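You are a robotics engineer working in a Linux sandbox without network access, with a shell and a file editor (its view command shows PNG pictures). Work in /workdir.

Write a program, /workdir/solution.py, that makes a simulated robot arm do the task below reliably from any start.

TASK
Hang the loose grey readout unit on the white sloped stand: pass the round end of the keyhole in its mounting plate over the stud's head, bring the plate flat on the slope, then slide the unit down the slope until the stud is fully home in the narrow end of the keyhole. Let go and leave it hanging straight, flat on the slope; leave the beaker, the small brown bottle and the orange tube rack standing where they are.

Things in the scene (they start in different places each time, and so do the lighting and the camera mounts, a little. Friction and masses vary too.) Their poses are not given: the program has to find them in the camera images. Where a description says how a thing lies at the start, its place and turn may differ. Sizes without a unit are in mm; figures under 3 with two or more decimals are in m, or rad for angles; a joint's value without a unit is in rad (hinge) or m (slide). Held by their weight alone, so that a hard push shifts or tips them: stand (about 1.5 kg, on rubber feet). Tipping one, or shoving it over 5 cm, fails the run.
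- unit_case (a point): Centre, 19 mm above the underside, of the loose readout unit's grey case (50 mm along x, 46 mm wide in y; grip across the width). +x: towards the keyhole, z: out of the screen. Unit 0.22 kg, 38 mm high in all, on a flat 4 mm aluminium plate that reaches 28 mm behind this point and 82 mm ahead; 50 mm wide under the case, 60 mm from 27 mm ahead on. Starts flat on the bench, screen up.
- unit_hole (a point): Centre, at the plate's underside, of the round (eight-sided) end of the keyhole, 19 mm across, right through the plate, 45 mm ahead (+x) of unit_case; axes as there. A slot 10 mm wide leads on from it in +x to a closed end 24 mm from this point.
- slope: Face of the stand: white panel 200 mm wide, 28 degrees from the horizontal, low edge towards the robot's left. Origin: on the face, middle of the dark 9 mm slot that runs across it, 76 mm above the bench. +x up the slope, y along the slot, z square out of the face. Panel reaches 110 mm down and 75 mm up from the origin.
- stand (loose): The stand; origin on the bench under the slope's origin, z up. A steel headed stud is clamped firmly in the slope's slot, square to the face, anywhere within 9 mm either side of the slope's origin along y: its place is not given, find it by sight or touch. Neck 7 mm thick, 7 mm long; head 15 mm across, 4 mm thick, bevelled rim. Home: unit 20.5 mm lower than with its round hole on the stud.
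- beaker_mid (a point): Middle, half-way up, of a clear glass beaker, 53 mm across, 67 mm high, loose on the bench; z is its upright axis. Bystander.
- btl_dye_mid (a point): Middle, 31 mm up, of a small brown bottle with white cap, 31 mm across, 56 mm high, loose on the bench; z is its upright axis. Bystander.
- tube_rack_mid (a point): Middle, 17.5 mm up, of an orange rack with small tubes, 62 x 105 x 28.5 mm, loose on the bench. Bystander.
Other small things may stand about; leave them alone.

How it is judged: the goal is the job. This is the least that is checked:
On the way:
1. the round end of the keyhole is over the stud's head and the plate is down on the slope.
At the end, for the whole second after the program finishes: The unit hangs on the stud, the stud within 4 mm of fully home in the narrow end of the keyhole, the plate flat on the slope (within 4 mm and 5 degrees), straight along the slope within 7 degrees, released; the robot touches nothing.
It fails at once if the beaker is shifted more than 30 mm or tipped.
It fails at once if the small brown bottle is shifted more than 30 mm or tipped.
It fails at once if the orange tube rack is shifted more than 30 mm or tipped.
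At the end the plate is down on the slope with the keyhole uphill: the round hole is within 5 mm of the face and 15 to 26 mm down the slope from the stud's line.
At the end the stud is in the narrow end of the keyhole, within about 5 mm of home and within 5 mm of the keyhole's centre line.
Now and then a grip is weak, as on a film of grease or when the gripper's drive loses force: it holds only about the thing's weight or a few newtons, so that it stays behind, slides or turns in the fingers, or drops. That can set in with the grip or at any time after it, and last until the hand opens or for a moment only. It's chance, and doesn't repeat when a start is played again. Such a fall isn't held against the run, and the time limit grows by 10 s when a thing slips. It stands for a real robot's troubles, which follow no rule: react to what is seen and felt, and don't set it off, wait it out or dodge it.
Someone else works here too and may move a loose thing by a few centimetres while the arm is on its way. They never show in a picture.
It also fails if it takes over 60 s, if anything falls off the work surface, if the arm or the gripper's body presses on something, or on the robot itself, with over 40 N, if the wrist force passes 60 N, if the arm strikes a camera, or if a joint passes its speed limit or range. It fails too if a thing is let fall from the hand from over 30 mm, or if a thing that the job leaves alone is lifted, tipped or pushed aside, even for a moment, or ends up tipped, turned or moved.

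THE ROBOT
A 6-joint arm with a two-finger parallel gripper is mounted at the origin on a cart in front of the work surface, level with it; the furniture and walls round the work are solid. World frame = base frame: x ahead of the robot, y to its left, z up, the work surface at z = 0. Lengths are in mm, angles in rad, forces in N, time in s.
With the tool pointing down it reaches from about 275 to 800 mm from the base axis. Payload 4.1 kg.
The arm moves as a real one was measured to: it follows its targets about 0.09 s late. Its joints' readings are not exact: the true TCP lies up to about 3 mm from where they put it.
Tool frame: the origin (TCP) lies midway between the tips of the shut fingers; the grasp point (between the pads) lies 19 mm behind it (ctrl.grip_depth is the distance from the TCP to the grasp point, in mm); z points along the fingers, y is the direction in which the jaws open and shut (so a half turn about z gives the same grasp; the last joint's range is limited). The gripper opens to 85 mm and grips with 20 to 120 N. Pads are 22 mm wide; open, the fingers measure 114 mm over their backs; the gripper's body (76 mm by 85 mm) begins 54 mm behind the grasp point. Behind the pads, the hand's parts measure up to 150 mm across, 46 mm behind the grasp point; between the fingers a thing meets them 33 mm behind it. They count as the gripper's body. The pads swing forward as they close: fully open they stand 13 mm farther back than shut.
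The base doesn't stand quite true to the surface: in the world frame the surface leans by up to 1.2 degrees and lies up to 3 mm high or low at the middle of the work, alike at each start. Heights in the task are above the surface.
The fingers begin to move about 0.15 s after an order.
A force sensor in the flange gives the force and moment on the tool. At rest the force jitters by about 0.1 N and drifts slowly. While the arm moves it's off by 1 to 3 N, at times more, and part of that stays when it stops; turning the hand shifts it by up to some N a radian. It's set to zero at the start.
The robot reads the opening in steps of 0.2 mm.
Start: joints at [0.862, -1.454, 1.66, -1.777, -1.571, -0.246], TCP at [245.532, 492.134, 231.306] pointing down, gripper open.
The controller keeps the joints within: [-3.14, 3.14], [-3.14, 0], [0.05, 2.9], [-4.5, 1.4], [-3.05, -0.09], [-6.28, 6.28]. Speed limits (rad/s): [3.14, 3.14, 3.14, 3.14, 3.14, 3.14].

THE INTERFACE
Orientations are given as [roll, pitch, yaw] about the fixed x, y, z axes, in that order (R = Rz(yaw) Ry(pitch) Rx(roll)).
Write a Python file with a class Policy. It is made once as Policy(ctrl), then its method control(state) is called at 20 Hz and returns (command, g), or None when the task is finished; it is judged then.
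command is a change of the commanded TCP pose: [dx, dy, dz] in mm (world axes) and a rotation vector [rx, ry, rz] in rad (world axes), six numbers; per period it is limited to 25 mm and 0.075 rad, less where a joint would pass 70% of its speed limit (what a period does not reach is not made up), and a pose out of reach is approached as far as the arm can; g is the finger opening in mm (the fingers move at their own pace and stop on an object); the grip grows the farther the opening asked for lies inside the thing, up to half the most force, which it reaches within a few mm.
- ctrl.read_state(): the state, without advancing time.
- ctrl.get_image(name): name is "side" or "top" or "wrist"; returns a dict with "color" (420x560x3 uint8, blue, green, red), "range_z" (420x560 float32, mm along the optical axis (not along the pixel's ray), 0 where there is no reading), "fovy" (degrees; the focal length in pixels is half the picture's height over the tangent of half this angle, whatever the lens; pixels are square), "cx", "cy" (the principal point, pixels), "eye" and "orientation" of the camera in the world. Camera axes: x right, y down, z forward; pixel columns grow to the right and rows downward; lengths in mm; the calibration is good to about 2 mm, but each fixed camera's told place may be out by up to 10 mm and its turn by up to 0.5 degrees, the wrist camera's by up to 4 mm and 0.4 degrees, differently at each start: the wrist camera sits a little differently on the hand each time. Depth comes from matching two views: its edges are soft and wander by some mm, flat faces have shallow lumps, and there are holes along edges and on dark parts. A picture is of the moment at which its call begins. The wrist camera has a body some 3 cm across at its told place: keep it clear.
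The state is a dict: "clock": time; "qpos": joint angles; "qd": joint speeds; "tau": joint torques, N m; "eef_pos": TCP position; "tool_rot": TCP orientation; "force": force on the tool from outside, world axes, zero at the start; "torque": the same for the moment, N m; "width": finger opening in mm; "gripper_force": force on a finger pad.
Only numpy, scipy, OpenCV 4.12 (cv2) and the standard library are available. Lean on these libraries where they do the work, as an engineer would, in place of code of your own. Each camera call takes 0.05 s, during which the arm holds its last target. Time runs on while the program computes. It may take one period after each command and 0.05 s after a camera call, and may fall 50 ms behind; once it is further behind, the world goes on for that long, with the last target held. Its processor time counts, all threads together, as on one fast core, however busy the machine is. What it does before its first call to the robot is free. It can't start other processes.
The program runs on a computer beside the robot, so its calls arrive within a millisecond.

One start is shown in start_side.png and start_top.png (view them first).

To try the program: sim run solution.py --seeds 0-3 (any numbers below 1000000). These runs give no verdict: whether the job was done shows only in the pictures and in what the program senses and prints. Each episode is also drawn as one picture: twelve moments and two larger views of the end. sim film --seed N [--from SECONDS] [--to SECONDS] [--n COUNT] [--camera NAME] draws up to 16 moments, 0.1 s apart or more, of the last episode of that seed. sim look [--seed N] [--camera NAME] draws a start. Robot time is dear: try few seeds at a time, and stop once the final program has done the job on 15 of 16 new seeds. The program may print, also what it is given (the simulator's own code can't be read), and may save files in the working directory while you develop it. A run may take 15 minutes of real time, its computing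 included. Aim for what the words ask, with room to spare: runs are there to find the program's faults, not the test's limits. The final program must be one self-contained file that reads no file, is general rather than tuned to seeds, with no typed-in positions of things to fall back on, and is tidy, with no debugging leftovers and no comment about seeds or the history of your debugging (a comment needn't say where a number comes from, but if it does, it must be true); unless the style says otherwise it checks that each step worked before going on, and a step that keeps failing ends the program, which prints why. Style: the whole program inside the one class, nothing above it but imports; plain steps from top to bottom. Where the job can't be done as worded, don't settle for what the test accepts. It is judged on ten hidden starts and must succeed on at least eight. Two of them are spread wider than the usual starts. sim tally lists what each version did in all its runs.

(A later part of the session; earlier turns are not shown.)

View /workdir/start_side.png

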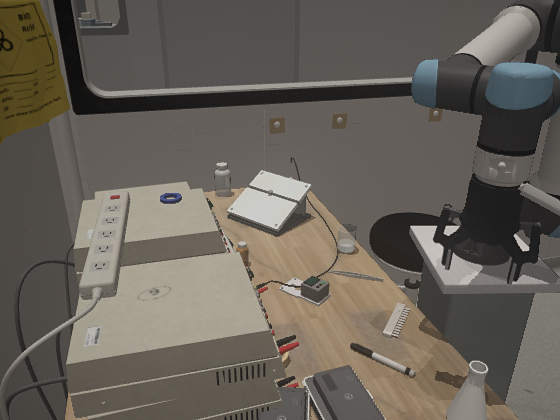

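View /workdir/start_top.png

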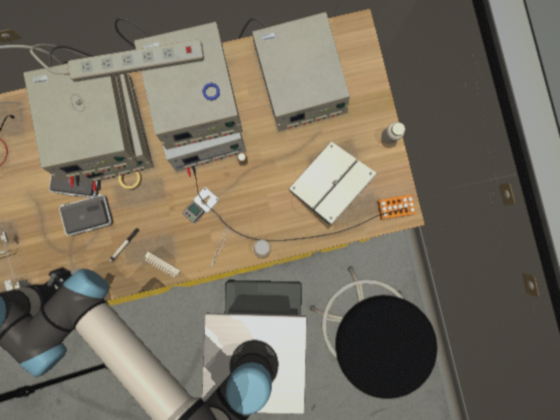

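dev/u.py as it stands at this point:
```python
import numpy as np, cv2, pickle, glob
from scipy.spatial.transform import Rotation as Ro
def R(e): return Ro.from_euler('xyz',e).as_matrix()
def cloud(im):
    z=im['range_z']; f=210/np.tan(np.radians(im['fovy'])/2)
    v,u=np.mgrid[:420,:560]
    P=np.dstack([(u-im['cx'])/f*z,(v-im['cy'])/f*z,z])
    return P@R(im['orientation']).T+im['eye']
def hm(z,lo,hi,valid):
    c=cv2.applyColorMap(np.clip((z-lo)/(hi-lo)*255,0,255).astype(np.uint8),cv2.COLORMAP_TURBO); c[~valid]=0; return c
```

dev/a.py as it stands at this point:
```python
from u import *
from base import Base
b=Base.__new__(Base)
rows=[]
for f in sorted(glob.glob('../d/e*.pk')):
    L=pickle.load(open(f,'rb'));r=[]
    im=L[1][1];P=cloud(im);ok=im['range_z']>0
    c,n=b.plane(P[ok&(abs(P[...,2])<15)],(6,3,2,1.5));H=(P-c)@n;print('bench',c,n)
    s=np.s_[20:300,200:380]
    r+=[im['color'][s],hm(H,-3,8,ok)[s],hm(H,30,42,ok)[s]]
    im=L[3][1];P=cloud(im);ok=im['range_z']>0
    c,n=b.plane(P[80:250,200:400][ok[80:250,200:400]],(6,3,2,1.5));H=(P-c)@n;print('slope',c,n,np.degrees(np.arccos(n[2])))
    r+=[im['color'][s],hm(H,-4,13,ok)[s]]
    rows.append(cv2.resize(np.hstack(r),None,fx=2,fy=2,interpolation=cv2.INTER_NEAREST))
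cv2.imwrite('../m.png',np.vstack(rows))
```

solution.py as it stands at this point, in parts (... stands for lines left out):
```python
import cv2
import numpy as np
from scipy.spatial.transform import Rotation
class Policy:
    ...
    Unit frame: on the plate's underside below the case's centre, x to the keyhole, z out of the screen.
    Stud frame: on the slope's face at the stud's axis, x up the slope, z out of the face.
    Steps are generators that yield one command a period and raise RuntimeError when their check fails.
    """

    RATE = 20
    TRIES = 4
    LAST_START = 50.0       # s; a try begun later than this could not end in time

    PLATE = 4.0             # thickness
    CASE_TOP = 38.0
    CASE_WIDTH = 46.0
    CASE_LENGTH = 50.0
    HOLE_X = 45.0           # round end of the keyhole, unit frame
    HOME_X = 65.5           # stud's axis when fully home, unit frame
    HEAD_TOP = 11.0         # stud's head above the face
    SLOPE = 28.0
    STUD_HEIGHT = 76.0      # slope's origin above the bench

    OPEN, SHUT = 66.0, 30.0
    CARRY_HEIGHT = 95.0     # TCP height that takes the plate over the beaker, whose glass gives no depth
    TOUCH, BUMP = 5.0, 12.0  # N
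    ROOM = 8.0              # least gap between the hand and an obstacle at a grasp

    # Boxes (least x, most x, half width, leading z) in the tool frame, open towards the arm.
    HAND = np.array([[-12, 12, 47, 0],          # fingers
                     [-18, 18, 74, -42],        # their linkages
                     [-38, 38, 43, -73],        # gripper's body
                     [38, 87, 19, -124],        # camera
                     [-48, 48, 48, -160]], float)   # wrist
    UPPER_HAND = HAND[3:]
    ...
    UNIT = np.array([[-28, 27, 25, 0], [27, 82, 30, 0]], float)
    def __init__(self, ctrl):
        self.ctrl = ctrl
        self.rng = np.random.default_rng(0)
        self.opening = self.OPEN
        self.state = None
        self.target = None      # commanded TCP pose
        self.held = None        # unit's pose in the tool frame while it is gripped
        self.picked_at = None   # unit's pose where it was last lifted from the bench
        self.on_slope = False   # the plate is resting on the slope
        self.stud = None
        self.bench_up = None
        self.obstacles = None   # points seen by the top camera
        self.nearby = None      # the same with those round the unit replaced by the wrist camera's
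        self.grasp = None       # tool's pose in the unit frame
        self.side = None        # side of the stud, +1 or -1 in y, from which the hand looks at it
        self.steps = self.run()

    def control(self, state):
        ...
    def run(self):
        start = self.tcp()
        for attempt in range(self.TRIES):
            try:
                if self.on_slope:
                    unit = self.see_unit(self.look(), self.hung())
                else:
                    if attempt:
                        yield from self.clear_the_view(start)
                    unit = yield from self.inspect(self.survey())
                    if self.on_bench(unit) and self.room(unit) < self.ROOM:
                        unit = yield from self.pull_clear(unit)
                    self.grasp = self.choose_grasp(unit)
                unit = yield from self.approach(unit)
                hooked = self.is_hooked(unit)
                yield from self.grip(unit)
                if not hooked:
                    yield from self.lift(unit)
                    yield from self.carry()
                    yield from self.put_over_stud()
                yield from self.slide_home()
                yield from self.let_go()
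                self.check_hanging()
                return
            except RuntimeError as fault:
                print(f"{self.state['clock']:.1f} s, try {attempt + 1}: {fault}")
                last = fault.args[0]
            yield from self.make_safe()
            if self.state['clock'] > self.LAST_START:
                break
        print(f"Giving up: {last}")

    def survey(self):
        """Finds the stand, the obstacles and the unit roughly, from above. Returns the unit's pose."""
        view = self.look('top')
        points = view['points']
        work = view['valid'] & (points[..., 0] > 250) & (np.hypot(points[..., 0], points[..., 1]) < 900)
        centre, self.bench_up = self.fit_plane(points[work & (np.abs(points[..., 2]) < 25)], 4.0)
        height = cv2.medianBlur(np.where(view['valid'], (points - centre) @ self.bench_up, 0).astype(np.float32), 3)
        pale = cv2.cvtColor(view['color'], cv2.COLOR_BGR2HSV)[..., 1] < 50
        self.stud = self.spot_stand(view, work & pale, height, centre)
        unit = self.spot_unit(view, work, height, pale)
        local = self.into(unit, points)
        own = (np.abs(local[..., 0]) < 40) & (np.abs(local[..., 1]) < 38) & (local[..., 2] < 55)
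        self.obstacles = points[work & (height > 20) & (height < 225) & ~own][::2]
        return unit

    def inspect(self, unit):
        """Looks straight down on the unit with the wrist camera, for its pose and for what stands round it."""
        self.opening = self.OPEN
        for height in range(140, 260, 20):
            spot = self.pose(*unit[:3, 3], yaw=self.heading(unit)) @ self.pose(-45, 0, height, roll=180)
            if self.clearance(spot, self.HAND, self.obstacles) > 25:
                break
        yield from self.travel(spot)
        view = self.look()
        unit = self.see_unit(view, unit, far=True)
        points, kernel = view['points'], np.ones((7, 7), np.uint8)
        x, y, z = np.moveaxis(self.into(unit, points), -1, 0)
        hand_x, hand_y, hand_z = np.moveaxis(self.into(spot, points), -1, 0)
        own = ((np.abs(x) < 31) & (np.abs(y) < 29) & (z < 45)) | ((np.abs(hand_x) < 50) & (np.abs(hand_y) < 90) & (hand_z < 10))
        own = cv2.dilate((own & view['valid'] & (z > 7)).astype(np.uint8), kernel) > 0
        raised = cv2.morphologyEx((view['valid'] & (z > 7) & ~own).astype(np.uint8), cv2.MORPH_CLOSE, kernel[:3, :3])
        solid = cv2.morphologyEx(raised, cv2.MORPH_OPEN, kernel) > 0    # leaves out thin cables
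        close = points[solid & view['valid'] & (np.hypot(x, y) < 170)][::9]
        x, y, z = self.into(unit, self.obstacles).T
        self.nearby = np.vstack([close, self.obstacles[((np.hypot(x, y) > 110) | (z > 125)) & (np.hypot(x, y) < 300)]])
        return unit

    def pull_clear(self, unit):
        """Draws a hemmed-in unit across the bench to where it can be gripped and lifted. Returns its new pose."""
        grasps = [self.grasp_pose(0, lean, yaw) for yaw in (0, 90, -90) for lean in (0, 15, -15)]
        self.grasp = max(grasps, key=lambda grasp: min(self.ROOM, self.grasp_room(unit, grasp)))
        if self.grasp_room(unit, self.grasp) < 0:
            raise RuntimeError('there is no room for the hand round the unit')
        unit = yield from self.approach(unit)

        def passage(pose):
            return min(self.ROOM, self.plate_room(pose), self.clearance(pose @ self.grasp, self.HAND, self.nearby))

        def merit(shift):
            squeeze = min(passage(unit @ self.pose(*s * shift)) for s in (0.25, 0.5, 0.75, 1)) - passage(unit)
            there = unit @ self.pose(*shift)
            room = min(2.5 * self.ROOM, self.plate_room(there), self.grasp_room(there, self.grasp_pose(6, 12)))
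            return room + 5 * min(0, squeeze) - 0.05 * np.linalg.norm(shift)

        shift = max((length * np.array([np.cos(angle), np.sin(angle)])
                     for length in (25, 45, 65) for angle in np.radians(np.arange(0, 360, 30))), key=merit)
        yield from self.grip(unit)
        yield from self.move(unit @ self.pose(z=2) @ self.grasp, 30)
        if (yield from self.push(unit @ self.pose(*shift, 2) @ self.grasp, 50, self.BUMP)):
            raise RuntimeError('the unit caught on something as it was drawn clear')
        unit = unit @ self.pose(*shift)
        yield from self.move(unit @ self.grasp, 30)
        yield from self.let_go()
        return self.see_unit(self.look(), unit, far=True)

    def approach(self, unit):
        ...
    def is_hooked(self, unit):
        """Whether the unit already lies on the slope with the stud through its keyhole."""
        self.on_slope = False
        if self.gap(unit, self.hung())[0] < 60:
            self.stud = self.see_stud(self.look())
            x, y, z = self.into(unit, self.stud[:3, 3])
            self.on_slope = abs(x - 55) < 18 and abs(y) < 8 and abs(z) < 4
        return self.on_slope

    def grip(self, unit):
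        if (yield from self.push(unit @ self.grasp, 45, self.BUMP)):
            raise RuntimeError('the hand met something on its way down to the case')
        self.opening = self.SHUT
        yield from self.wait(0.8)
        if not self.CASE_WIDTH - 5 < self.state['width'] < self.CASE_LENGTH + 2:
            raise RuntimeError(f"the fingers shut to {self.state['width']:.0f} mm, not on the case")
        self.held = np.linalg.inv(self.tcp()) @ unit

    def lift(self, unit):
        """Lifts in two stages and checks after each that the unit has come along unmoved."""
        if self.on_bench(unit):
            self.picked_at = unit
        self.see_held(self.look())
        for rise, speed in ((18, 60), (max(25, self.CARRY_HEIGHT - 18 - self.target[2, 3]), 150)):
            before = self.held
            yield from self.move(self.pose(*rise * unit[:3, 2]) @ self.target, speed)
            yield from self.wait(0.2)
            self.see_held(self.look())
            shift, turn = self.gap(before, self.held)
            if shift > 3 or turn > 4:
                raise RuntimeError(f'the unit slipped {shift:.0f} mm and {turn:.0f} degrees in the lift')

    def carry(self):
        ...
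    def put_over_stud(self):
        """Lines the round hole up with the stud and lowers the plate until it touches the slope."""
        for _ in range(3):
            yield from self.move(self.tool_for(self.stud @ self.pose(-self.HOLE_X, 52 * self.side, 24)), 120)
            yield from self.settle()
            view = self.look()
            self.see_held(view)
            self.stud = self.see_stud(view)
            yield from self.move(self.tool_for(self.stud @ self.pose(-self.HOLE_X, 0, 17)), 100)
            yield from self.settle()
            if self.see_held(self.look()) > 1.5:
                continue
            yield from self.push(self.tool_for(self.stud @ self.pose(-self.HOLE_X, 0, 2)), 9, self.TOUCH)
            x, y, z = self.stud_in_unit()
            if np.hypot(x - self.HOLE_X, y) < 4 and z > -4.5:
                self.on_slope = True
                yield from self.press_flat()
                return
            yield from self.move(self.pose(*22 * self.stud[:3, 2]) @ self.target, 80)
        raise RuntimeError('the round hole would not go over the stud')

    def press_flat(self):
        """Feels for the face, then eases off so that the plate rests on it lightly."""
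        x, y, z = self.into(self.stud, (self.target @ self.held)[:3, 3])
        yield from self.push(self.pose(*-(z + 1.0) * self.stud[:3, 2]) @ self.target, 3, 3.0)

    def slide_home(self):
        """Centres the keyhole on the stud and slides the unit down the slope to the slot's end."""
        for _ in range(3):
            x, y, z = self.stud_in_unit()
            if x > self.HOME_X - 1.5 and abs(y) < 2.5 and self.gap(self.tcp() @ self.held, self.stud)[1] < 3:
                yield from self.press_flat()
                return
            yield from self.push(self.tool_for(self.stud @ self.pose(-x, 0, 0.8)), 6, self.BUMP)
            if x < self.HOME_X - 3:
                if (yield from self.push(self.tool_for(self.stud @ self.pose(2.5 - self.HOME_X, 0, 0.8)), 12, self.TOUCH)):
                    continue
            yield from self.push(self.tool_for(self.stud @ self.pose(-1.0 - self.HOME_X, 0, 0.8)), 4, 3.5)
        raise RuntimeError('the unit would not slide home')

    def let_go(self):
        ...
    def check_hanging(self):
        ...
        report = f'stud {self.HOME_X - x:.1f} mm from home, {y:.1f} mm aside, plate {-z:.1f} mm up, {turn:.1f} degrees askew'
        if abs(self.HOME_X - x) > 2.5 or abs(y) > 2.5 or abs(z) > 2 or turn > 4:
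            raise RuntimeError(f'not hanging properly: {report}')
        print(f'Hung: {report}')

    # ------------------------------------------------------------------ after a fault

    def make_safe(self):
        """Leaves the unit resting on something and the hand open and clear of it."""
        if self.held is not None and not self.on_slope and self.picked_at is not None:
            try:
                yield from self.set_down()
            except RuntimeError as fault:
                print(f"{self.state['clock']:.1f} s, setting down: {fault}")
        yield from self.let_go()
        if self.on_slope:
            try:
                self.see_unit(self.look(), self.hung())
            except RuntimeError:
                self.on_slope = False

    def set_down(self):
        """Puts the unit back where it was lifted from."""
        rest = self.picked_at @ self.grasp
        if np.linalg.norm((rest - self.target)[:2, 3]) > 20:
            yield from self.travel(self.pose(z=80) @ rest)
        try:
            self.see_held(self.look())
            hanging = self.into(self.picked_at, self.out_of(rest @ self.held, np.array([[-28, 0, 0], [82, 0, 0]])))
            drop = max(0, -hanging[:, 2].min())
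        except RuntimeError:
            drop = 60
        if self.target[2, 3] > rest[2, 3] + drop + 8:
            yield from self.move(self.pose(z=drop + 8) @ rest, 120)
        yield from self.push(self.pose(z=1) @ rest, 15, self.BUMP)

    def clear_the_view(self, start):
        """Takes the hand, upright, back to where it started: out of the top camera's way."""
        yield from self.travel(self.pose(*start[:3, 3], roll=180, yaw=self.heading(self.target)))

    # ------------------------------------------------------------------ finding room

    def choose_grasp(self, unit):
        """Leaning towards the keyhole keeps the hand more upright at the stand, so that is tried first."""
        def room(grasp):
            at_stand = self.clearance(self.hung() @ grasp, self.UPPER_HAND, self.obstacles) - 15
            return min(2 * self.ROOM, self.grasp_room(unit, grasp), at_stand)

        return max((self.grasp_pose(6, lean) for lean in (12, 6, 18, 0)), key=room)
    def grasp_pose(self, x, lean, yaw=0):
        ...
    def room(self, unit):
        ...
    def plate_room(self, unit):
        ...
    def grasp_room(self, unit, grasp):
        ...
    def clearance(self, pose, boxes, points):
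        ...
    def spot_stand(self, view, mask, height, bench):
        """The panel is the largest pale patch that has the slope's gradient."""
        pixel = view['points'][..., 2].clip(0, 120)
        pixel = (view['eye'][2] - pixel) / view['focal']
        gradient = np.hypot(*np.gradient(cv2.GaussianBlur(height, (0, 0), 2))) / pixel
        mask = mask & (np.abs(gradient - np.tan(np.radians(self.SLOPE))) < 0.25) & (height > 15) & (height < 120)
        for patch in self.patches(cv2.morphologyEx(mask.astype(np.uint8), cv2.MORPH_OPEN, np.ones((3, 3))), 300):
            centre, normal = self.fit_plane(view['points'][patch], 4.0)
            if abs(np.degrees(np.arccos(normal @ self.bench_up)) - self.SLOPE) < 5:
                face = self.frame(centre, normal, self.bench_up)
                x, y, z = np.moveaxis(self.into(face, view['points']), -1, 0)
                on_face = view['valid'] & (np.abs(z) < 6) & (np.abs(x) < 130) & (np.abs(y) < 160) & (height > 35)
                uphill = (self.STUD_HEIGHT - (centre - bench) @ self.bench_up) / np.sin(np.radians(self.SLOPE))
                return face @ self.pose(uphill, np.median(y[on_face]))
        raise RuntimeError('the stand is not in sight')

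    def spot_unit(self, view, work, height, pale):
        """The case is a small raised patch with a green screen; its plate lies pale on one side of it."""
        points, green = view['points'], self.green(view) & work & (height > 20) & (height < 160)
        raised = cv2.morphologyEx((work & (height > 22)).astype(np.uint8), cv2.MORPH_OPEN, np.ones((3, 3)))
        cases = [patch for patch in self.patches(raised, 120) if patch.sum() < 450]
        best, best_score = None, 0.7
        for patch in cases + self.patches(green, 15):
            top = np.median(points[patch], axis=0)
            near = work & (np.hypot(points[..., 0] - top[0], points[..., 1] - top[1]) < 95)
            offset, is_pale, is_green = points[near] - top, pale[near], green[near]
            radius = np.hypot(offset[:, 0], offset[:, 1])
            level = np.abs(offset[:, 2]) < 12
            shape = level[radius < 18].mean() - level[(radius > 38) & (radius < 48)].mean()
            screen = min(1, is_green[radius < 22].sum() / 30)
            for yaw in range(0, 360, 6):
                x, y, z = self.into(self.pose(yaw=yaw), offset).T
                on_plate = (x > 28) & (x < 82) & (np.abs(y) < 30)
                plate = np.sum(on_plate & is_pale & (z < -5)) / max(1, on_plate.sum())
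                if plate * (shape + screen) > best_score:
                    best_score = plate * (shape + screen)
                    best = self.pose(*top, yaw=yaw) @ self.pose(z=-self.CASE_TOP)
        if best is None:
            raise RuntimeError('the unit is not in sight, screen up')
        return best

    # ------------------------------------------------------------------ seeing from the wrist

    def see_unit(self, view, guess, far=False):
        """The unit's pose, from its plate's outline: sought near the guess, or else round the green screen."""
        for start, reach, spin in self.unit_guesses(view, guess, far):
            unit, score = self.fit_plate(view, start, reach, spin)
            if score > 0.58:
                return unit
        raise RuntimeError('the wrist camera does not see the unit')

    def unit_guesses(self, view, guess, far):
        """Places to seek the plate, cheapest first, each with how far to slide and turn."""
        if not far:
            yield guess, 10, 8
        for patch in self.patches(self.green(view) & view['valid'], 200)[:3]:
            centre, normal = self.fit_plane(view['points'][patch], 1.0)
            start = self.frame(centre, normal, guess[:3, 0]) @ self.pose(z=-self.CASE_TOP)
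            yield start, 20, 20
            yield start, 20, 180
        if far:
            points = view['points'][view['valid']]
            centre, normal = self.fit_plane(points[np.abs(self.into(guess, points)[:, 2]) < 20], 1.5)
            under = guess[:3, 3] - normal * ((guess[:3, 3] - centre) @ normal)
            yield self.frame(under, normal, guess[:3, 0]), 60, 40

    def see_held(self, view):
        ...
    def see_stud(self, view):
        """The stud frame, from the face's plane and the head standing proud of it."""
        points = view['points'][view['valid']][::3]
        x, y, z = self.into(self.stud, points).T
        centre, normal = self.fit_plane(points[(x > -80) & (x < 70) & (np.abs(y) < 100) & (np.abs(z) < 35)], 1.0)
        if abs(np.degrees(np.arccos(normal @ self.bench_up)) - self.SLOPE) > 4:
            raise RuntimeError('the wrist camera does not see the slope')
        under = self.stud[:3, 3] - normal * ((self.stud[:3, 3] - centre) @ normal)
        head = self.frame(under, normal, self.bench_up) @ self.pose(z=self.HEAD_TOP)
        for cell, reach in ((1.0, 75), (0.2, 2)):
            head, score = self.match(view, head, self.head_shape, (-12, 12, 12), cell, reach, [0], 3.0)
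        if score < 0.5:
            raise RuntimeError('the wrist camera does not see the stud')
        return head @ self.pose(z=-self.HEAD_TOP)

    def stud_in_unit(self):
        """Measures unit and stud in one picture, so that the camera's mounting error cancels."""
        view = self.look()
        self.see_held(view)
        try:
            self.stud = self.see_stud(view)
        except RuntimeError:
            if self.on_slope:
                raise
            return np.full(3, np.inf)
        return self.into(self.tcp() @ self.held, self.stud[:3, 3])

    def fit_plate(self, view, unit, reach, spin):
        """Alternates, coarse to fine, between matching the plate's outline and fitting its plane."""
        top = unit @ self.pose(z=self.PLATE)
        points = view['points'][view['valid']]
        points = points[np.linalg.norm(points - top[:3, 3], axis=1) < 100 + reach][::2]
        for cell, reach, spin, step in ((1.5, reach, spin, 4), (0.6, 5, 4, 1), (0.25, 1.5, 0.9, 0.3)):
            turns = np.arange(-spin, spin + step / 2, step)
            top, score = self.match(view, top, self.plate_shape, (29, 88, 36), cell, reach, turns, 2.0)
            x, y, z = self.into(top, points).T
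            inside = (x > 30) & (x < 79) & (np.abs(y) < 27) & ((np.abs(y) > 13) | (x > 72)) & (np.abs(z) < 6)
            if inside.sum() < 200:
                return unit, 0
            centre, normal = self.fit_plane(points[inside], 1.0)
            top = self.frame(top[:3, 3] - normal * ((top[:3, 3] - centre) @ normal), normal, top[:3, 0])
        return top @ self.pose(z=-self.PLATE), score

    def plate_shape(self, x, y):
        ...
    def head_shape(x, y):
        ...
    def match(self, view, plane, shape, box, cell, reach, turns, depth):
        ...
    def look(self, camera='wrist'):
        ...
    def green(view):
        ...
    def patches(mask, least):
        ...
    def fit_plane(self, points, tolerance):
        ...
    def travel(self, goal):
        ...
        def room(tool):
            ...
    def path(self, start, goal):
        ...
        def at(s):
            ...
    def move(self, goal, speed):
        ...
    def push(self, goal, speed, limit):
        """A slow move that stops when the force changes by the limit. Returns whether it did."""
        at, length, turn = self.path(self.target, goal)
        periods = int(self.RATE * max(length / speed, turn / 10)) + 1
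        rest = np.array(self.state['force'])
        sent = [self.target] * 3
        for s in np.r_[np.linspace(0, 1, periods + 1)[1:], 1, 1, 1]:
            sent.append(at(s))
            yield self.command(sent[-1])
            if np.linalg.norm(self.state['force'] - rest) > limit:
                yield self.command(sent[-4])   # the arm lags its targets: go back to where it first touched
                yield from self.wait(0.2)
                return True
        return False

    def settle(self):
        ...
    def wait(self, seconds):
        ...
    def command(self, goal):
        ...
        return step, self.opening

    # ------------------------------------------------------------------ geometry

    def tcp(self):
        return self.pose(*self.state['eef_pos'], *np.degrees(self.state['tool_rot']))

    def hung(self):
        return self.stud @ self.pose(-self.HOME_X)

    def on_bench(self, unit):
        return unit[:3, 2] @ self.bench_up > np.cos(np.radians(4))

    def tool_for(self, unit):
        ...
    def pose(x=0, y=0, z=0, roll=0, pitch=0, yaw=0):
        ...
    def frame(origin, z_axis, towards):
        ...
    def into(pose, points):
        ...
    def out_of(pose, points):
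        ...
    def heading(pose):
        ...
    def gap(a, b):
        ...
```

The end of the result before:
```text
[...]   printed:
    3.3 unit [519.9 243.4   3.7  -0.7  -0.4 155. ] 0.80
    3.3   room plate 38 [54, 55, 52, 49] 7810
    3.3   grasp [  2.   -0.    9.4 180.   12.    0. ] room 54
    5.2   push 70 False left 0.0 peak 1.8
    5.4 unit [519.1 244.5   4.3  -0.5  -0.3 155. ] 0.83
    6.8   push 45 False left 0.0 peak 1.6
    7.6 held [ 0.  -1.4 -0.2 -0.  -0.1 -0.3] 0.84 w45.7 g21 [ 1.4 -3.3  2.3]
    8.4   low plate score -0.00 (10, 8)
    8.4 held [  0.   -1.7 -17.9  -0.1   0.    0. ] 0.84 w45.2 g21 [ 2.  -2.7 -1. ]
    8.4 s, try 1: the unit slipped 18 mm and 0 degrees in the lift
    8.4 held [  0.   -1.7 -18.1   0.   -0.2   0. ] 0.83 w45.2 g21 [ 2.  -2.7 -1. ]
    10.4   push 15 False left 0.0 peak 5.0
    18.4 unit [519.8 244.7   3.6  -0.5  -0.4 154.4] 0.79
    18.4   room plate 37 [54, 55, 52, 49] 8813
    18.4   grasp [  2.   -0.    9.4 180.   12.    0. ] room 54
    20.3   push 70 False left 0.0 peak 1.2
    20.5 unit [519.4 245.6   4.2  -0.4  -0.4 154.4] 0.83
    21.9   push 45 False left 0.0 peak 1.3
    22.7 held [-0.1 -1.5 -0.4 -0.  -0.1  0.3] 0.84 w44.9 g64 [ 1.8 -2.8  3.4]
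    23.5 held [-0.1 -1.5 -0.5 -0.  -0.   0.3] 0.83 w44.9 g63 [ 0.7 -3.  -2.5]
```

```bash
cd /workdir; python3 - <<'E'
s=open('solution.py').read()
def sub(a,b,new):
    global s
    i=s.index(a);j=s.index(b,i);s=s[:i]+new+s[j:]
def rep(a,b):
    global s
    assert s.count(a)==1,a
    s=s.replace(a,b)
rep("""    TRIES = 4
    LAST_START = 50.0       # s; a try begun later than this could not end in time
""","""    TRIES = 5
    LAST_START = 58.0       # s; no new try is begun after this
""")
rep("    TOUCH, BUMP = 5.0, 12.0  # N\n","    TOUCH, BUMP = 5.0, 12.0     # N at the wrist\n    FIRM = 40.0             # N on a pad; a sound grip reads about 60\n")
rep("        self.grasp = None ","        self.inspected = None   # unit's pose when that was done\n        self.grasp = None ")
sub("        start = self.tcp()\n        for attempt","                unit = yield from self.approach(unit)\n                hooked",'''        start, unit = self.tcp(), None
        for attempt in range(self.TRIES):
            try:
                if unit is None:
                    yield from self.clear_the_view(start)
                    unit = self.survey()
                if not self.on_slope:
                    if self.inspected is None or max(self.gap(unit, self.inspected)) > 10:
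                        unit = yield from self.inspect(unit)
                    if self.on_bench(unit) and self.room(unit) < self.ROOM:
                        unit = yield from self.pull_clear(unit)
                    self.grasp = self.choose_grasp(unit)
''')
rep("""                last = fault.args[0]
            yield from self.make_safe()
""","""                last = fault
            unit = yield from self.make_safe()
""")
rep("""    def survey(self):""",'''    def clear_the_view(self, start):
        """Takes the hand, upright, back to where it started: out of the top camera's way."""
        if self.gap(start, self.target)[0] > 20:
            yield from self.travel(self.pose(*start[:3, 3], roll=180, yaw=self.heading(self.target)))

    def survey(self):''')
rep("""        unit = self.spot_unit(view, work, height, pale)
""","""        unit = self.spot_unit(view, work, height, pale)
        self.inspected = None
""")
rep("""(np.hypot(x, y) < 300)]])
        return unit""","""(np.hypot(x, y) < 300)]])
        self.inspected = unit
        return unit""")
rep("""        return self.see_unit(self.look(), unit, far=True)

    def approach""","""        self.inspected = self.see_unit(self.look(), unit, far=True)
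        return self.inspected

    def approach""")
rep("""not on the case")
""","""not on the case")
        if self.state['gripper_force'] < self.FIRM:
            raise RuntimeError(f"the grip is weak: {self.state['gripper_force']:.0f} N")
""")
sub("        for rise, speed in","    def press_flat",'''        held = self.held
        if (yield from self.push(self.pose(*18 * unit[:3, 2]) @ self.target, 45, self.BUMP)):
            raise RuntimeError('the unit caught on something in the lift')
        self.check_grip(held)
        yield from self.move(self.pose(z=max(25, self.CARRY_HEIGHT - self.target[2, 3])) @ self.target, 150)
        yield from self.wait(0.2)
        self.check_grip(held)

    def check_grip(self, held):
        self.see_held(self.look())
        shift, turn = self.gap(held, self.held)
        if shift > 4 or turn > 4 or self.state['gripper_force'] < self.FIRM:
            raise RuntimeError(f"the grip gave way: {shift:.0f} mm, {turn:.0f} degrees, {self.state['gripper_force']:.0f} N")

    def carry(self):
        """Takes the unit over the slope, to one side of the stud so that the camera sees both."""
        near = 1 if self.into(self.stud, self.target[:3, 3])[1] > 0 else -1
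        self.side = max((near, -near), key=lambda side: min(
            25, self.clearance(self.over_stud(85 * side, 55), self.HAND, self.obstacles)))
        yield from self.travel(self.over_stud(85 * self.side, 55))
        yield from self.find_stud(85, 55)

    def find_stud(self, aside, up):
        """Measures unit and stud from beside the stud; from its other side if the plate hides it."""
        for _ in range(2):
            spot = self.over_stud(aside * self.side, up)
            if max(self.gap(spot, self.target)) > 1:
                yield from self.move(spot, 120)
                yield from self.settle()
            if self.stud_in_unit() is not None:
                return
            self.side = -self.side
        self.inspected = None
        raise RuntimeError('the wrist camera does not find the stud')

    def put_over_stud(self):
        """Lines the round hole up with the stud and lowers the plate until it touches the slope."""
        for _ in range(3):
            yield from self.find_stud(52, 24)
            yield from self.move(self.over_stud(0, 17), 100)
            yield from self.settle()
            if self.see_held(self.look()) > 1.5:
                continue
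            yield from self.push(self.over_stud(0, 2), 9, self.TOUCH)
            seen = self.stud_in_unit()
            if seen is not None and np.hypot(seen[0] - self.HOLE_X, seen[1]) < 4 and seen[2] > -4.5:
                self.on_slope = True
                yield from self.press_flat()
                return
            yield from self.push(self.pose(*22 * self.stud[:3, 2]) @ self.target, 40, self.BUMP)
        raise RuntimeError('the round hole would not go over the stud')

''')
rep("""            x, y, z = self.stud_in_unit()
            if x > self.HOME_X - 1.5 and""","""            seen = self.stud_in_unit()
            if seen is None:
                raise RuntimeError('the stud does not show in the keyhole')
            x, y, _ = seen
            if x > self.HOME_X - 1.5 and""")
sub("    def make_safe","    # ------------------------------------------------------------------ finding room",'''    def make_safe(self):
        """Leaves the unit resting and the hand open and clear. Returns the unit's pose, or None if a survey is due."""
        if self.held is not None and not self.on_slope and self.picked_at is not None:
            try:
                yield from self.set_down()
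            except RuntimeError as fault:
                print(f"{self.state['clock']:.1f} s, setting down: {fault}")
        yield from self.let_go()
        if self.inspected is None:
            return None
        try:
            unit = self.see_unit(self.look(), self.target @ self.pose(z=45) @ np.linalg.inv(self.grasp))
            self.is_hooked(unit)
            return unit
        except RuntimeError:
            self.on_slope = False
            return None

    def set_down(self):
        """Puts the unit back where it was lifted from, allowing for how it now hangs in the fingers."""
        rest = self.picked_at @ self.grasp
        if self.gap(self.target @ self.held, self.stud)[0] < 65:
            if (yield from self.push(self.pose(*25 * self.stud[:3, 2]) @ self.target, 40, self.BUMP)):
                raise RuntimeError('the unit is caught on the stud')
        if np.linalg.norm((rest - self.target)[:2, 3]) > 20:
            yield from self.travel(self.pose(z=85) @ rest)
        try:
            self.held = np.linalg.inv(self.tcp()) @ self.see_unit(self.look(), self.tcp() @ self.held)
            ends = self.out_of(rest @ self.held, np.array([[-28, 0, 0], [0, 0, 0], [82, 0, 0]]))
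            sag = -self.into(self.picked_at, ends)[:, 2]
        except RuntimeError:
            sag = np.array([0, 0, 70])
        if self.target[2, 3] > rest[2, 3] + sag.max() + 8:
            yield from self.move(self.pose(z=sag.max() + 6) @ rest, 120)
        yield from self.push(self.pose(z=max(0, sag[1]) + 0.5) @ rest, 20, self.BUMP)

''')
rep("best_score = None, 0.7","best_score = None, 0.5")
rep("""            if score > 0.58:
                return unit
""","""            if score > 0.5 and max(self.gap(start, unit)) > 2:
                unit, score = self.fit_plate(view, unit, 6, 4)
            if score > 0.58:
                return unit
""")
rep("""        for patch in self.patches(self.green(view) & view['valid'], 200)[:3]:
            centre, normal = self.fit_plane(view['points'][patch], 1.0)
""","""        screens = [view['points'][patch] for patch in self.patches(self.green(view) & view['valid'], 150)]
        for screen in sorted(screens, key=lambda points: np.linalg.norm(points.mean(axis=0) - guess[:3, 3]))[:3]:
            centre, normal = self.fit_plane(screen, 1.0)
""")
sub('''        """Measures unit and stud in one picture''',"    def fit_plate",'''        """The stud's foot in the unit frame, or None. Both come from one picture, so the camera's mounting error cancels."""
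        view = self.look()
        self.see_held(view)
        try:
            self.stud = self.see_stud(view)
        except RuntimeError:
            return None
        return self.into(self.tcp() @ self.held, self.stud[:3, 3])

''')
rep("""    def hung(self):""",'''    def over_stud(self, aside, up):
        """Tool pose that holds the plate parallel to the slope with its round hole so far from the stud's foot."""
        return self.tool_for(self.stud @ self.pose(-self.HOLE_X, aside, up))

    def hung(self):''')
rep("""            raise RuntimeError('the unit is not in sight, screen up')
        return best""","""            raise RuntimeError('the unit is not in sight, screen up')
        x, y, _ = self.into(self.stud, best[:3, 3])
        if -110 < x < 75 and abs(y) < 100:      # on the pale panel the plate does not stand out
            best[:3, :3] = self.stud[:3, :3]
        return best""")
open('solution.py','w').write(s)
E
cat > dev/inj.txt <<'E'

_Q=Policy
class Policy(_Q):
    # test only: emulate a weak grip at a chosen phase
    def carry(s):
        if MODE=='carry' and not hasattr(s,'t0'): s.t0=s.state['clock']+1.0
        yield from super().carry()
    def put_over_stud(s):
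        if MODE=='hover' and not hasattr(s,'t0'): s.t0=s.state['clock']+1.3
        if MODE=='down' and not hasattr(s,'t0'): s.t0=s.state['clock']+3.8
        yield from super().put_over_stud()
    def control(s,st):
        r=super().control(st)
        if r and hasattr(s,'t0') and s.t0<st['clock']<s.t0+0.6 and r[1]<40: return r[0],47.5
        return r
E
cat > dev/inj.sh <<'E'
cd /workdir; cat solution.py dev/wrap.txt dev/inj.txt > dev/dbg2.py; echo "MODE='$2'" >> dev/dbg2.py; sim run dev/dbg2.py --seeds $1
E
bash dev/inj.sh 20 hover; bash dev/inj.sh 21 carry
cd dev; cat > a.py <<'E'
from u import *
ims,tr=pickle.load(open('../d/r434258.pk','rb'))
im=ims[1][1];P=cloud(im);cv2.imwrite('../m2.png',np.hstack([im['color'],hm(P[...,2],-5,80,im['range_z']>0)]))
E
python3 a.py
```

View /workdir/m2.png

```text
seed 20: ran (49.07 s, 3.62 s of it while the program computed)
  peaks (forces smoothed over 0.04 s; joint_speed as a share of its limit): {'wrist_N': 7.48, 'joint_speed': 0.6}; upsets: ['unit was moved 26 mm at 1.1 s']
  printed:
    2.2 unit [483.2 197.2   2.7  -0.3  -0.5 138. ] 0.78
    2.2   room plate 61 [54, 51, 57, 48] 6608
    2.2   grasp [  2.   -0.    9.4 180.   12.    0. ] room 54
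    4.3   push 70 False left 0.0 peak 2.0
    4.5 unit [482.7 199.9   3.   -0.2  -0.2 138.6] 0.82
    5.9   push 45 False left 0.0 peak 1.9
    6.7 held [ 0.1 -1.2 -0.8  0.1 -0.2  0.3] 0.83 w45.1 g64 [-3.8 -3.3  3.6]
    7.5   push 45 False left 0.0 peak 7.1
    7.5 held [-0.  -1.2 -0.7  0.1 -0.1  0.3] 0.82 w45.1 g63 [-3.9 -2.8 -2.9]
    8.5 held [-0.2 -0.3 -0.7  0.1 -0.  -0. ] 0.79 w45.1 g63 [-3.2 -3.6 -3.6]
    11.2 held [-0.1 -0.9 -0.7  0.1 -0.1 -0.3] 0.80 w45.1 g63 [ 0.4 -7.8 -0.9]
    11.2 stud [ 559.8 -276.1   74.7   -0.4  -27.4 -131.9] [ 30.5  83.8 -56.5   0.3   1.8   0.8]
    12.2 held [-0.1 -1.1 -0.7  0.  -0.1  0.3] 0.81 w45.1 g63 [ 0.8 -7.9 -1.5]
    12.2 stud [ 559.3 -276.3   74.6   -0.4  -27.4 -131.8] [ 46.1  51.7 -24.    0.1   0.   -0.6]
    13.4 s, try 1: the unit has dropped from the fingers
    15.0   low plate score 0.00 (10, 8)
    22.7 unit [ 710.3 -102.8    0.1   -0.3    0.4 -134. ] 0.79
    22.7   room plate 6 [6, 4, 5, 1] 10687
    22.7   grasp [ -4.9  -0.    9.6 180.   15.    0. ] room 2
    24.7   push 70 False left 0.0 peak 1.1
    25.0 unit [ 709.4 -104.     0.2   -0.1    0.6 -134.3] 0.82
    26.7   push 45 False left 0.0 peak 1.3
    28.3   push 50 False left 0.0 peak 1.4
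    30.1 unit [ 690.9 -121.1   -0.     0.     0.6 -133.4] 0.83
    30.1   grasp [  2.   -0.    9.4 180.   12.    0. ] room 28
    30.9   push 70 False left 0.0 peak 0.7
    31.1 unit [ 691.3 -121.3   -0.    -0.     0.6 -134. ] 0.82
    32.4   push 45 False left 0.0 peak 1.5
    33.2 held [ 0.1 -0.8 -0.7 -0.  -0.1  0. ] 0.83 w45.1 g64 [ 0.5 -8.1  2.1]
    33.9   push 45 False left 0.0 peak 6.1
    33.9 held [-0.  -1.1 -0.7  0.  -0.   0.3] 0.82 w45.1 g63 [ 0.5 -8.8 -3. ]
    34.9 held [-0.3 -0.6 -0.6  0.   0.1  0.2] 0.80 w45.1 g63 [ 0.4 -8.7 -3.3]
    36.3 held [-0.2 -1.2 -0.6 -0.  -0.  -0.1] 0.79 w45.1 g63 [ 1.7 -7.1 -1.5]
    36.3 stud [ 559.8 -275.9   74.7   -0.3  -27.4 -132.1] [ 30.4  84.3 -56.9   0.1   2.2   0.3]
    37.3 held [-0.2 -0.9 -0.6 -0.   0.  -0.1] 0.81 w45.1 g63 [ 1.1 -7.2 -1.6]
    37.3 stud [ 559.3 -276.4   74.7   -0.3  -27.4 -132. ] [ 45.7  51.8 -24.1   0.1  -0.1   0.1]
    38.5 held [-0.1 -0.7 -0.6  0.1  0.1 -0.2] 0.82 w45.1 g63 [ 0.5 -6.6 -1.4]
    40.5   push 9 False left 0.0 peak 1.6
    40.5 held [-0.1 -0.9 -0.6 -0.   0.   0.1] 0.76 w45.1 g63 [ 2.1 -6.7 -0.9]
    40.5 stud [ 559.7 -277.9   74.7   -0.3  -27.4 -132. ] [45.9  1.4 -2.1  0.2  0.1 -0.3]
    41.7   push 3 True left 1.2 peak 3.1
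    41.7 held [-0.2 -0.9 -0.5  0.   0.1  0.1] 0.77 w45.1 g64 [ 1.8 -6.9 -0.7]
    41.7 stud [ 559.5 -277.5   74.7   -0.3  -27.4 -131.9] [45.7  0.9 -0.1  0.1 -0.  -0.2]
    42.2   push 6 False left 0.0 peak 1.2
    43.8   push 12 False left 0.0 peak 0.9
    44.8   push 4 False left 0.0 peak 1.9
    44.8 held [-0.2 -0.9 -0.5  0.1  0.1  0.1] 0.79 w45.1 g63 [-0.  -9.  -0.4]
    44.8 stud [ 559.8 -277.4   74.4   -0.3  -27.3 -132. ] [66.   0.3 -0.7 -0.   0.1 -0. ]
    45.8   push 3 True left 1.1 peak 3.8
    47.5 unit [ 598.8 -233.3   44.2   -0.4  -27.3 -131.6] 0.78
    47.5 stud [ 560.1 -277.    74.4   -0.3  -27.4 -132. ] 
    Hung: stud -0.2 mm from home, 0.1 mm aside, plate -0.0 mm up, 0.3 degrees askew
    log r437958
seed 20 drawn, picture: /workdir/pics/film_32_20.png
1 run
seed 21: ran (45.56 s, 5.31 s of it while the program computed)
  peaks (forces smoothed over 0.04 s; joint_speed as a share of its limit): {'wrist_N': 13.46, 'joint_speed': 0.54}
  printed:
    3.0 unit [509.7 225.3   2.4   0.   -0.7  76.2] 0.77
    3.0   room plate 26 [13, 13, 13, 12] 8916
    3.0   grasp [  2.   -0.    9.4 180.   12.    0. ] room 13
    5.3   push 70 False left 0.0 peak 1.7
    5.5 unit [509.6 225.7   1.7   0.2  -0.9  76.2] 0.82
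    7.0   push 45 False left 0.0 peak 1.5
    7.8 held [-0.1 -0.7 -0.3 -0.   0.1 -0. ] 0.84 w45.1 g64 [0.9 0.1 3.1]
    8.6   push 45 False left 0.0 peak 6.7
    8.6 held [-0.1 -1.  -0.2 -0.   0.2  0.3] 0.83 w45.1 g63 [ 0.1  0.1 -2.5]
    9.7 held [-0.5 -1.6 -0.3  0.   0.1  0.3] 0.80 w45.1 g63 [ 0.2  0.4 -2.3]
    11.6 s, try 1: the unit has dropped from the fingers
    13.2   low plate score 0.00 (10, 8)
    13.2   low plate score 0.00 (20, 20)
    13.2   low plate score 0.00 (20, 180)
    13.2   low plate score 0.38 (20, 20)
    13.2   low plate score 0.60 (20, 180)
    13.2   low plate score 0.61 (6, 4)
    13.2 unit [539.2 131.6   2.2   0.1  -0.7 100.5] 0.61
    15.3 unit [540.9 131.    1.3  -0.2  -0.9 100.5] 0.71
    15.3   room plate -21 [23, 24, 22, 25] 10055
    15.3   grasp [  0.  -0.   9. 180.   0.   0.] room 25
    17.3   push 70 False left 0.0 peak 1.3
    17.5 unit [540.6 131.4   1.   -0.3  -0.9 100.5] 0.73
    19.7   push 45 False left 0.0 peak 1.3
    22.2   push 50 False left 0.0 peak 1.3
    24.0 unit [520.5  70.2   0.7  -0.4  -0.6 101.2] 0.78
    24.0   grasp [  2.   -0.    9.4 180.   12.    0. ] room 34
    25.8   push 70 False left 0.0 peak 1.5
    26.1 unit [520.2  70.9   0.4  -0.1  -0.7 101.1] 0.79
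    27.4   push 45 False left 0.0 peak 1.7
    28.2 held [-0.3 -1.  -0.4  0.   0.   0.4] 0.81 w45.1 g63 [-0.2  0.1  3.7]
    29.1   push 45 False left 0.0 peak 7.3
    29.1 held [-0.3 -1.3 -0.4 -0.1  0.   0.7] 0.83 w45.1 g63 [ 0.2 -0.3 -2.8]
    30.1 held [-0.4 -0.6 -0.4  0.   0.1 -0.3] 0.80 w45.1 g63 [-0.1  0.6 -2.9]
    32.9 held [-0.6 -1.7 -0.5 -0.1  0.1  0.6] 0.79 w45.1 g63 [-2.  -0.5 -2. ]
    32.9 stud [ 601.9 -258.4   73.8   -0.8  -27.8 -154.4] [ 54.8  92.8 -63.    0.6   0.   -0.1]
    34.1 held [-0.4 -1.5 -0.6  0.  -0.1  0.9] 0.83 w45.1 g63 [-2.4 -0.4 -1.5]
    34.1 stud [ 601.6 -259.    74.1   -0.8  -27.8 -154.4] [ 45.6  52.1 -23.8  -0.1   0.2  -0.3]
    35.4 held [-0.4 -1.3 -0.5 -0.   0.   0.6] 0.83 w45.1 g63 [-1.8 -0.5 -2.4]
    37.4   push 9 False left 0.0 peak 1.6
    37.4 held [-0.4 -1.3 -0.6 -0.  -0.1  0.6] 0.76 w45.1 g63 [-2.1 -0.7 -1.6]
    37.4 stud [ 601.4 -260.2   74.5   -0.8  -27.8 -154.4] [45.9  1.1 -1.7  0.1  0.   0. ]
    38.5   push 3 True left 1.2 peak 3.1
    38.5 held [-0.4 -0.8 -0.6 -0.  -0.1  0.2] 0.77 w45.1 g63 [-1.3 -0.3 -1. ]
    38.5 stud [ 601.6 -260.1   74.4   -0.8  -27.8 -154.3] [45.7  1.  -0.1  0.   0.1  0.4]
    38.9   push 6 False left 0.0 peak 1.0
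    40.5   push 12 False left 0.0 peak 1.5
    41.6   push 4 False left 0.0 peak 2.0
    41.6 held [-0.3 -1.2 -0.5 -0.   0.   0.6] 0.79 w45.1 g63 [-4.3 -1.3 -0.5]
    41.6 stud [ 601.9 -259.9   74.3   -0.8  -27.8 -154.4] [66.  -0.  -0.5  0.  -0.  -0.4]
    42.4   push 3 True left 1.1 peak 3.9
    44.0 unit [ 654.1 -234.1   43.5   -1.   -27.9 -153.7] 0.79
    44.0 stud [ 601.8 -259.6   74.3   -0.8  -27.9 -154.4] 
    Hung: stud -0.3 mm from home, -0.3 mm aside, plate 0.0 mm up, 0.6 degrees askew
    log r430314
seed 21 drawn, picture: /workdir/pics/film_33_21.png
1 run
```

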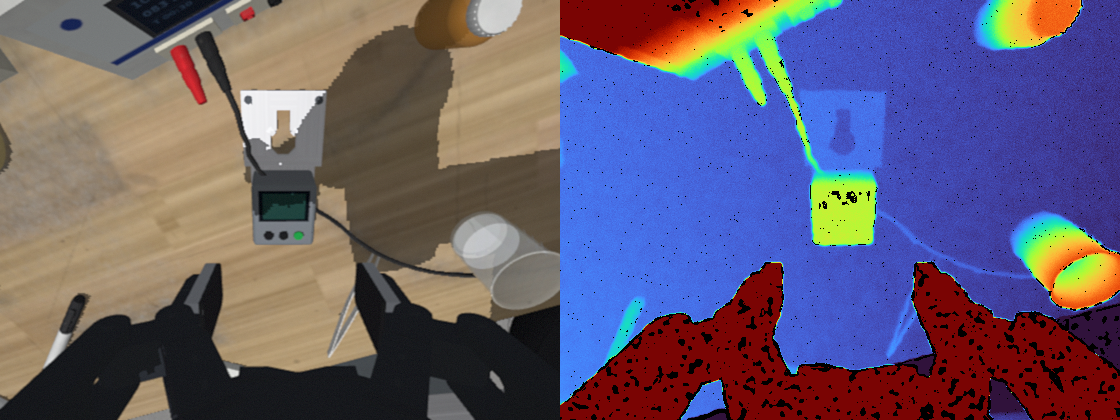

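```bash
cd /workdir; python3 - <<'E'
s=open('solution.py').read()
def sub(a,b,new):
    global s
    i=s.index(a);j=s.index(b,i);s=s[:i]+new+s[j:]
def rep(a,b):
    global s
    assert s.count(a)==1,a
    s=s.replace(a,b)
rep("takes the plate over the beaker, whose glass gives no depth","takes the plate over the beaker, whose rim hardly shows from above")
rep("for lean in (0, 15, -15)]\n","for lean in (0, 15, -15)]\n        grasps += [self.grasp_pose(12, 25), self.grasp_pose(-12, -25)]\n        self.picked_at = None\n")
rep("""        self.obstacles = points[work & (height > 20) & (height < 225) & ~own][::2]
""","""        below_hand = points[..., 2] < self.target[2, 3]
        self.obstacles = points[work & (height > 20) & below_hand & ~own][::2]
""")
rep("""[0] < 60:
            self.stud = self.see_stud(self.look())
""","""[0] < 60 and self.see_stud(self.look()):
""")
rep("""        self.stud = self.see_stud(view)
        x, y, z = self.into(unit""","""        if not self.see_stud(view):
            raise RuntimeError('the stud does not show in the keyhole')
        x, y, z = self.into(unit""")
rep('''"""The stud frame, from the face's plane and the head standing proud of it."""''','''"""Updates the stud frame from the face's plane and the head standing proud of it. Returns whether it could."""''')
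rep("            raise RuntimeError('the wrist camera does not see the slope')\n","            return False\n")
rep("""        if score < 0.5:
            raise RuntimeError('the wrist camera does not see the stud')
        return head @ self.pose(z=-self.HEAD_TOP)
""","""        if score < 0.5:
            return False
        self.stud = head @ self.pose(z=-self.HEAD_TOP)
        return True
""")
rep("""        try:
            self.stud = self.see_stud(view)
        except RuntimeError:
            return None
""","""        if not self.see_stud(view):
            return None
""")
rep("""        pixel = view['points'][..., 2].clip(0, 120)
        pixel = (view['eye'][2] - pixel) / view['focal']
""","""        pixel = (view['eye'][2] - self.STUD_HEIGHT) / view['focal']
""")
rep("        x, y, z = self.into(self.stud, (self.target @ self.held)[:3, 3])\n","        z = self.into(self.stud, (self.target @ self.held)[:3, 3])[2]\n")
open('solution.py','w').write(s)
w=open('dev/wrap.txt').read()
w=w.replace("s.L('stud',d6(r), '' if s.held is None else d6(np.linalg.inv(s.tcp()@s.held)@r))","s.L('stud',r,d6(s.stud), '' if s.held is None else d6(np.linalg.inv(s.tcp()@s.held)@s.stud))")
open('dev/wrap.txt','w').write(w)
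E
bash dev/inj.sh 22 down; sed -i 's/+3.8/+1.9/' dev/inj.txt; bash dev/inj.sh 23 down
```

```text
seed 22: stopped at 42.48 s: the force at the wrist passed 60 N (42.48 s, 4.52 s of it while the program computed)
  peaks (forces smoothed over 0.04 s; joint_speed as a share of its limit): {'wrist_N': 64.58, 'joint_speed': 0.44}
  printed:
    2.2 unit [475.6 143.3  -1.5   0.4  -0.7  35.9] 0.74
    2.2   room plate -18 [36, 36, 36, 35] 3357
    2.2   grasp [  0.  -0.   9. 180.   0.   0.] room 41
    4.0   push 70 False left 0.0 peak 1.5
    4.3 unit [475.  143.3  -1.6   0.5  -0.6  35.2] 0.77
    5.9   push 45 False left 0.0 peak 1.4
    8.3   push 50 False left 0.0 peak 2.2
    10.1 unit [438.8 195.6  -1.1   0.6  -0.6  36.2] 0.82
    10.1   grasp [  2.   -0.    9.4 180.   12.    0. ] room 36
    11.7   push 70 False left 0.0 peak 1.6
    12.0 unit [438.4 195.8  -0.5   0.6  -0.5  35.8] 0.82
    13.5   push 45 False left 0.0 peak 1.7
    14.3 held [-0.2 -1.3 -0.3  0.   0.   0.3] 0.84 w45.1 g64 [-0.8  1.1  4.8]
    15.0   push 45 False left 0.0 peak 7.0
    15.0 held [-0.5 -1.  -0.4  0.  -0.1 -0. ] 0.83 w45.1 g63 [-0.7 -0.  -1.9]
    16.1 held [-0.5 -0.8 -0.4  0.1 -0.   0.3] 0.80 w45.1 g63 [-0.8  0.2 -2.1]
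    20.2 held [-0.5 -1.6 -0.4  0.1 -0.1  0.3] 0.80 w45.1 g63 [ 1.3 -0.1 -2.2]
    20.2 stud True [ 615.8 -230.    70.8   -0.5  -27.8 -138.2] [ 36.9  82.8 -55.4   0.6   0.4   1. ]
    21.1 held [-0.2 -1.5 -0.6  0.  -0.2  0.6] 0.82 w45.1 g63 [ 2.   1.2 -1.6]
    21.1 stud True [ 615.7 -230.6   71.2   -0.5  -27.8 -138.3] [ 45.6  52.2 -23.6   0.1   0.1  -0.4]
    22.3 held [-0.4 -1.3 -0.4 -0.  -0.1  0.5] 0.83 w45.1 g63 [ 1.4  1.1 -1.8]
    24.4   push 9 False left 0.0 peak 2.1
    24.4   low plate score 0.01 (10, 8)
    24.4 held [-20.8  -1.6  -2.6  -0.   -0.1   1. ] 0.80 w47.4 g0 [1.7 0.7 0.3]
    24.4 s, try 1: the unit has slipped 21 mm and 1 degrees in the fingers
    29.2 held [-23.9  -4.3 -13.2  -9.8 -10.4  -9.3] 0.77 w42.5 g73 [-14.1   2.5  26.5]
    29.5 s, setting down: the unit has dropped from the fingers
    31.2   low plate score 0.05 (10, 8)
    31.2   low plate score 0.08 (20, 20)
    31.2 unit [442.3 236.9  46.4   5.7 -27.1 -46.5] 0.79
    33.8 unit [441.5 239.9  46.1   5.6 -27.1 -46.5] 0.76
    33.8   room plate -12 [43, 42, 44, 41] 4015
    33.8   grasp [  2.   -0.    9.4 180.   12.    0. ] room 43
    35.8   push 70 False left 0.0 peak 1.7
    36.1 unit [441.6 239.7  45.    5.6 -27.4 -46.7] 0.79
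    37.6   push 45 False left 0.0 peak 2.0
    38.4 held [-0.1 -1.2 -0.3 -0.   0.   0.4] 0.79 w45.2 g61 [-1.7  3.   6. ]
    39.0   push 45 True left 16.0 peak 18.3
    39.0 s, try 2: the unit caught on something in the lift
    41.6 held [ 3.5 -1.7 -0.5 -0.4 -6.7  0.8] 0.79 w45.1 g69 [-8.2  3.4 13.5]
seed 22 drawn, picture: /workdir/pics/film_34_22.png
1 run
seed 23: ran (46.04 s, 3.89 s of it while the program computed)
  peaks (forces smoothed over 0.04 s; joint_speed as a share of its limit): {'wrist_N': 6.61, 'joint_speed': 0.53}; upsets: ['unit was moved 27 mm at 2.6 s']
  printed:
    4.4 unit [ 519.5  235.8    3.2   -0.5    0.1 -148.4] 0.79
    4.4   room plate 25 [23, 23, 23, 20] 7653
    4.4   grasp [  2.   -0.    9.4 180.   12.    0. ] room 23
    6.4   push 70 False left 0.0 peak 1.5
    6.7 unit [ 518.5  235.2    4.1   -0.5    0.5 -148.4] 0.83
    8.0   push 45 False left 0.0 peak 1.5
    8.8 held [ 0.3 -1.4 -0.5 -0.2 -0.1  0.4] 0.84 w44.9 g64 [-8.1  0.4  3.6]
    9.6   push 45 False left 0.0 peak 6.7
    9.6 held [ 0.2 -1.4 -0.7 -0.1 -0.3  0.4] 0.83 w44.9 g64 [-8.6  0.9 -2.2]
    10.6 held [-0.1 -1.2 -0.6 -0.1 -0.1  0.5] 0.80 w44.9 g64 [-8.1  0.4 -2.4]
    13.0 held [-0.1 -1.3 -0.6 -0.1 -0.1 -0.1] 0.81 w44.9 g64 [-8.9  0.4 -1.7]
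    13.0 stud True [ 495.  -215.    75.3   -0.5  -27.4 -138.3] [ 42.1  74.4 -45.9   0.4  -0.5   1.2]
    13.8 held [-0.1 -1.7 -0.5 -0.1 -0.   0.6] 0.83 w44.9 g64 [-8.2 -0.2 -1.3]
    13.8 stud True [ 494.8 -215.4   75.5   -0.5  -27.5 -138.3] [ 46.1  52.1 -23.7   0.1  -0.2  -0.7]
    15.0 held [-0.  -1.7 -0.5 -0.2 -0.1  0.6] 0.84 w44.9 g64 [-8.3 -0.3 -1.3]
    15.8 s, try 1: the unit has dropped from the fingers
    17.5   low plate score 0.00 (10, 8)
    25.0 unit [ 676.7  -53.2    0.7   -0.5    0.7 -139.2] 0.78
    25.0   room plate 21 [29, 26, 28, 23] 10477
    25.0   grasp [  2.   -0.    9.4 180.   12.    0. ] room 29
    26.9   push 70 False left 0.0 peak 1.5
    27.2 unit [ 675.4  -53.8    1.3   -0.3    0.5 -138.3] 0.83
    28.5   push 45 False left 0.0 peak 1.5
    29.3 held [ 0.1 -1.5 -0.3 -0.  -0.   0.4] 0.83 w44.9 g64 [-8.4 -0.4  3.1]
    30.2   push 45 False left 0.0 peak 6.4
    30.2 held [ 0.1 -1.5 -0.4 -0.1 -0.1  0.4] 0.83 w44.9 g64 [-8.7 -0.2 -2.2]
    31.2 held [ 0.  -1.2 -0.3 -0.1  0.  -0.2] 0.80 w44.9 g64 [-8.  -0.3 -2.8]
    32.8 held [ 0.  -2.2 -0.2 -0.1  0.1  0.9] 0.80 w44.9 g64 [-8.6 -0.6 -1. ]
    32.8 stud True [ 494.5 -214.9   75.4   -0.5  -27.5 -138.3] [ 44.4  75.5 -45.7   0.2   0.1  -0.7]
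    33.9 held [ 0.1 -0.9 -0.3 -0.1 -0.  -0.1] 0.82 w44.9 g64 [-8.1 -0.3 -1.1]
    33.9 stud True [ 495.  -215.5   75.5   -0.5  -27.4 -138.3] [ 44.1  52.4 -23.8   0.    0.1   1. ]
    35.1 held [ 0.1 -1.7 -0.3 -0.1  0.   0.5] 0.84 w44.9 g64 [-8.7 -0.8 -0.6]
    37.3   push 9 False left 0.0 peak 1.4
    37.3 held [ 0.1 -1.7 -0.3 -0.1  0.   0.5] 0.76 w44.9 g64 [-8.5 -0.8 -0.8]
    37.3 stud True [ 495.3 -216.3   75.7   -0.5  -27.4 -138.2] [45.4  0.9 -1.8  0.  -0.   0. ]
    38.6   push 3 True left 1.0 peak 3.7
    38.6 held [ 0.1 -1.5 -0.3 -0.1 -0.   0.4] 0.77 w44.9 g64 [-8.1 -0.2  0.2]
    38.6 stud True [ 495.5 -216.1   75.5   -0.5  -27.4 -138.2] [45.   0.7 -0.1  0.   0.   0.2]
    39.1   push 6 False left 0.0 peak 1.3
    40.7   push 12 False left 0.0 peak 0.9
    41.9   push 4 True left 0.4 peak 3.8
    41.9 held [ 0.1 -1.5 -0.3 -0.1 -0.1  0.3] 0.79 w44.9 g64 [-10.4  -1.7   0. ]
    41.9 stud True [ 495.1 -216.2   75.6   -0.5  -27.4 -138.3] [66.3  0.  -0.7  0.1  0.1  0.1]
    42.8   push 3 True left 1.2 peak 3.3
    44.5 unit [ 539.1 -176.7   44.8   -0.4  -27.6 -137.9] 0.79
    44.5 stud True [ 495.4 -215.9   75.4   -0.5  -27.4 -138.2] 
    Hung: stud -0.7 mm from home, -0.2 mm aside, plate 0.0 mm up, 0.4 degrees askew
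    log r414139
seed 23 drawn, picture: /workdir/pics/film_35_23.png
1 run
```

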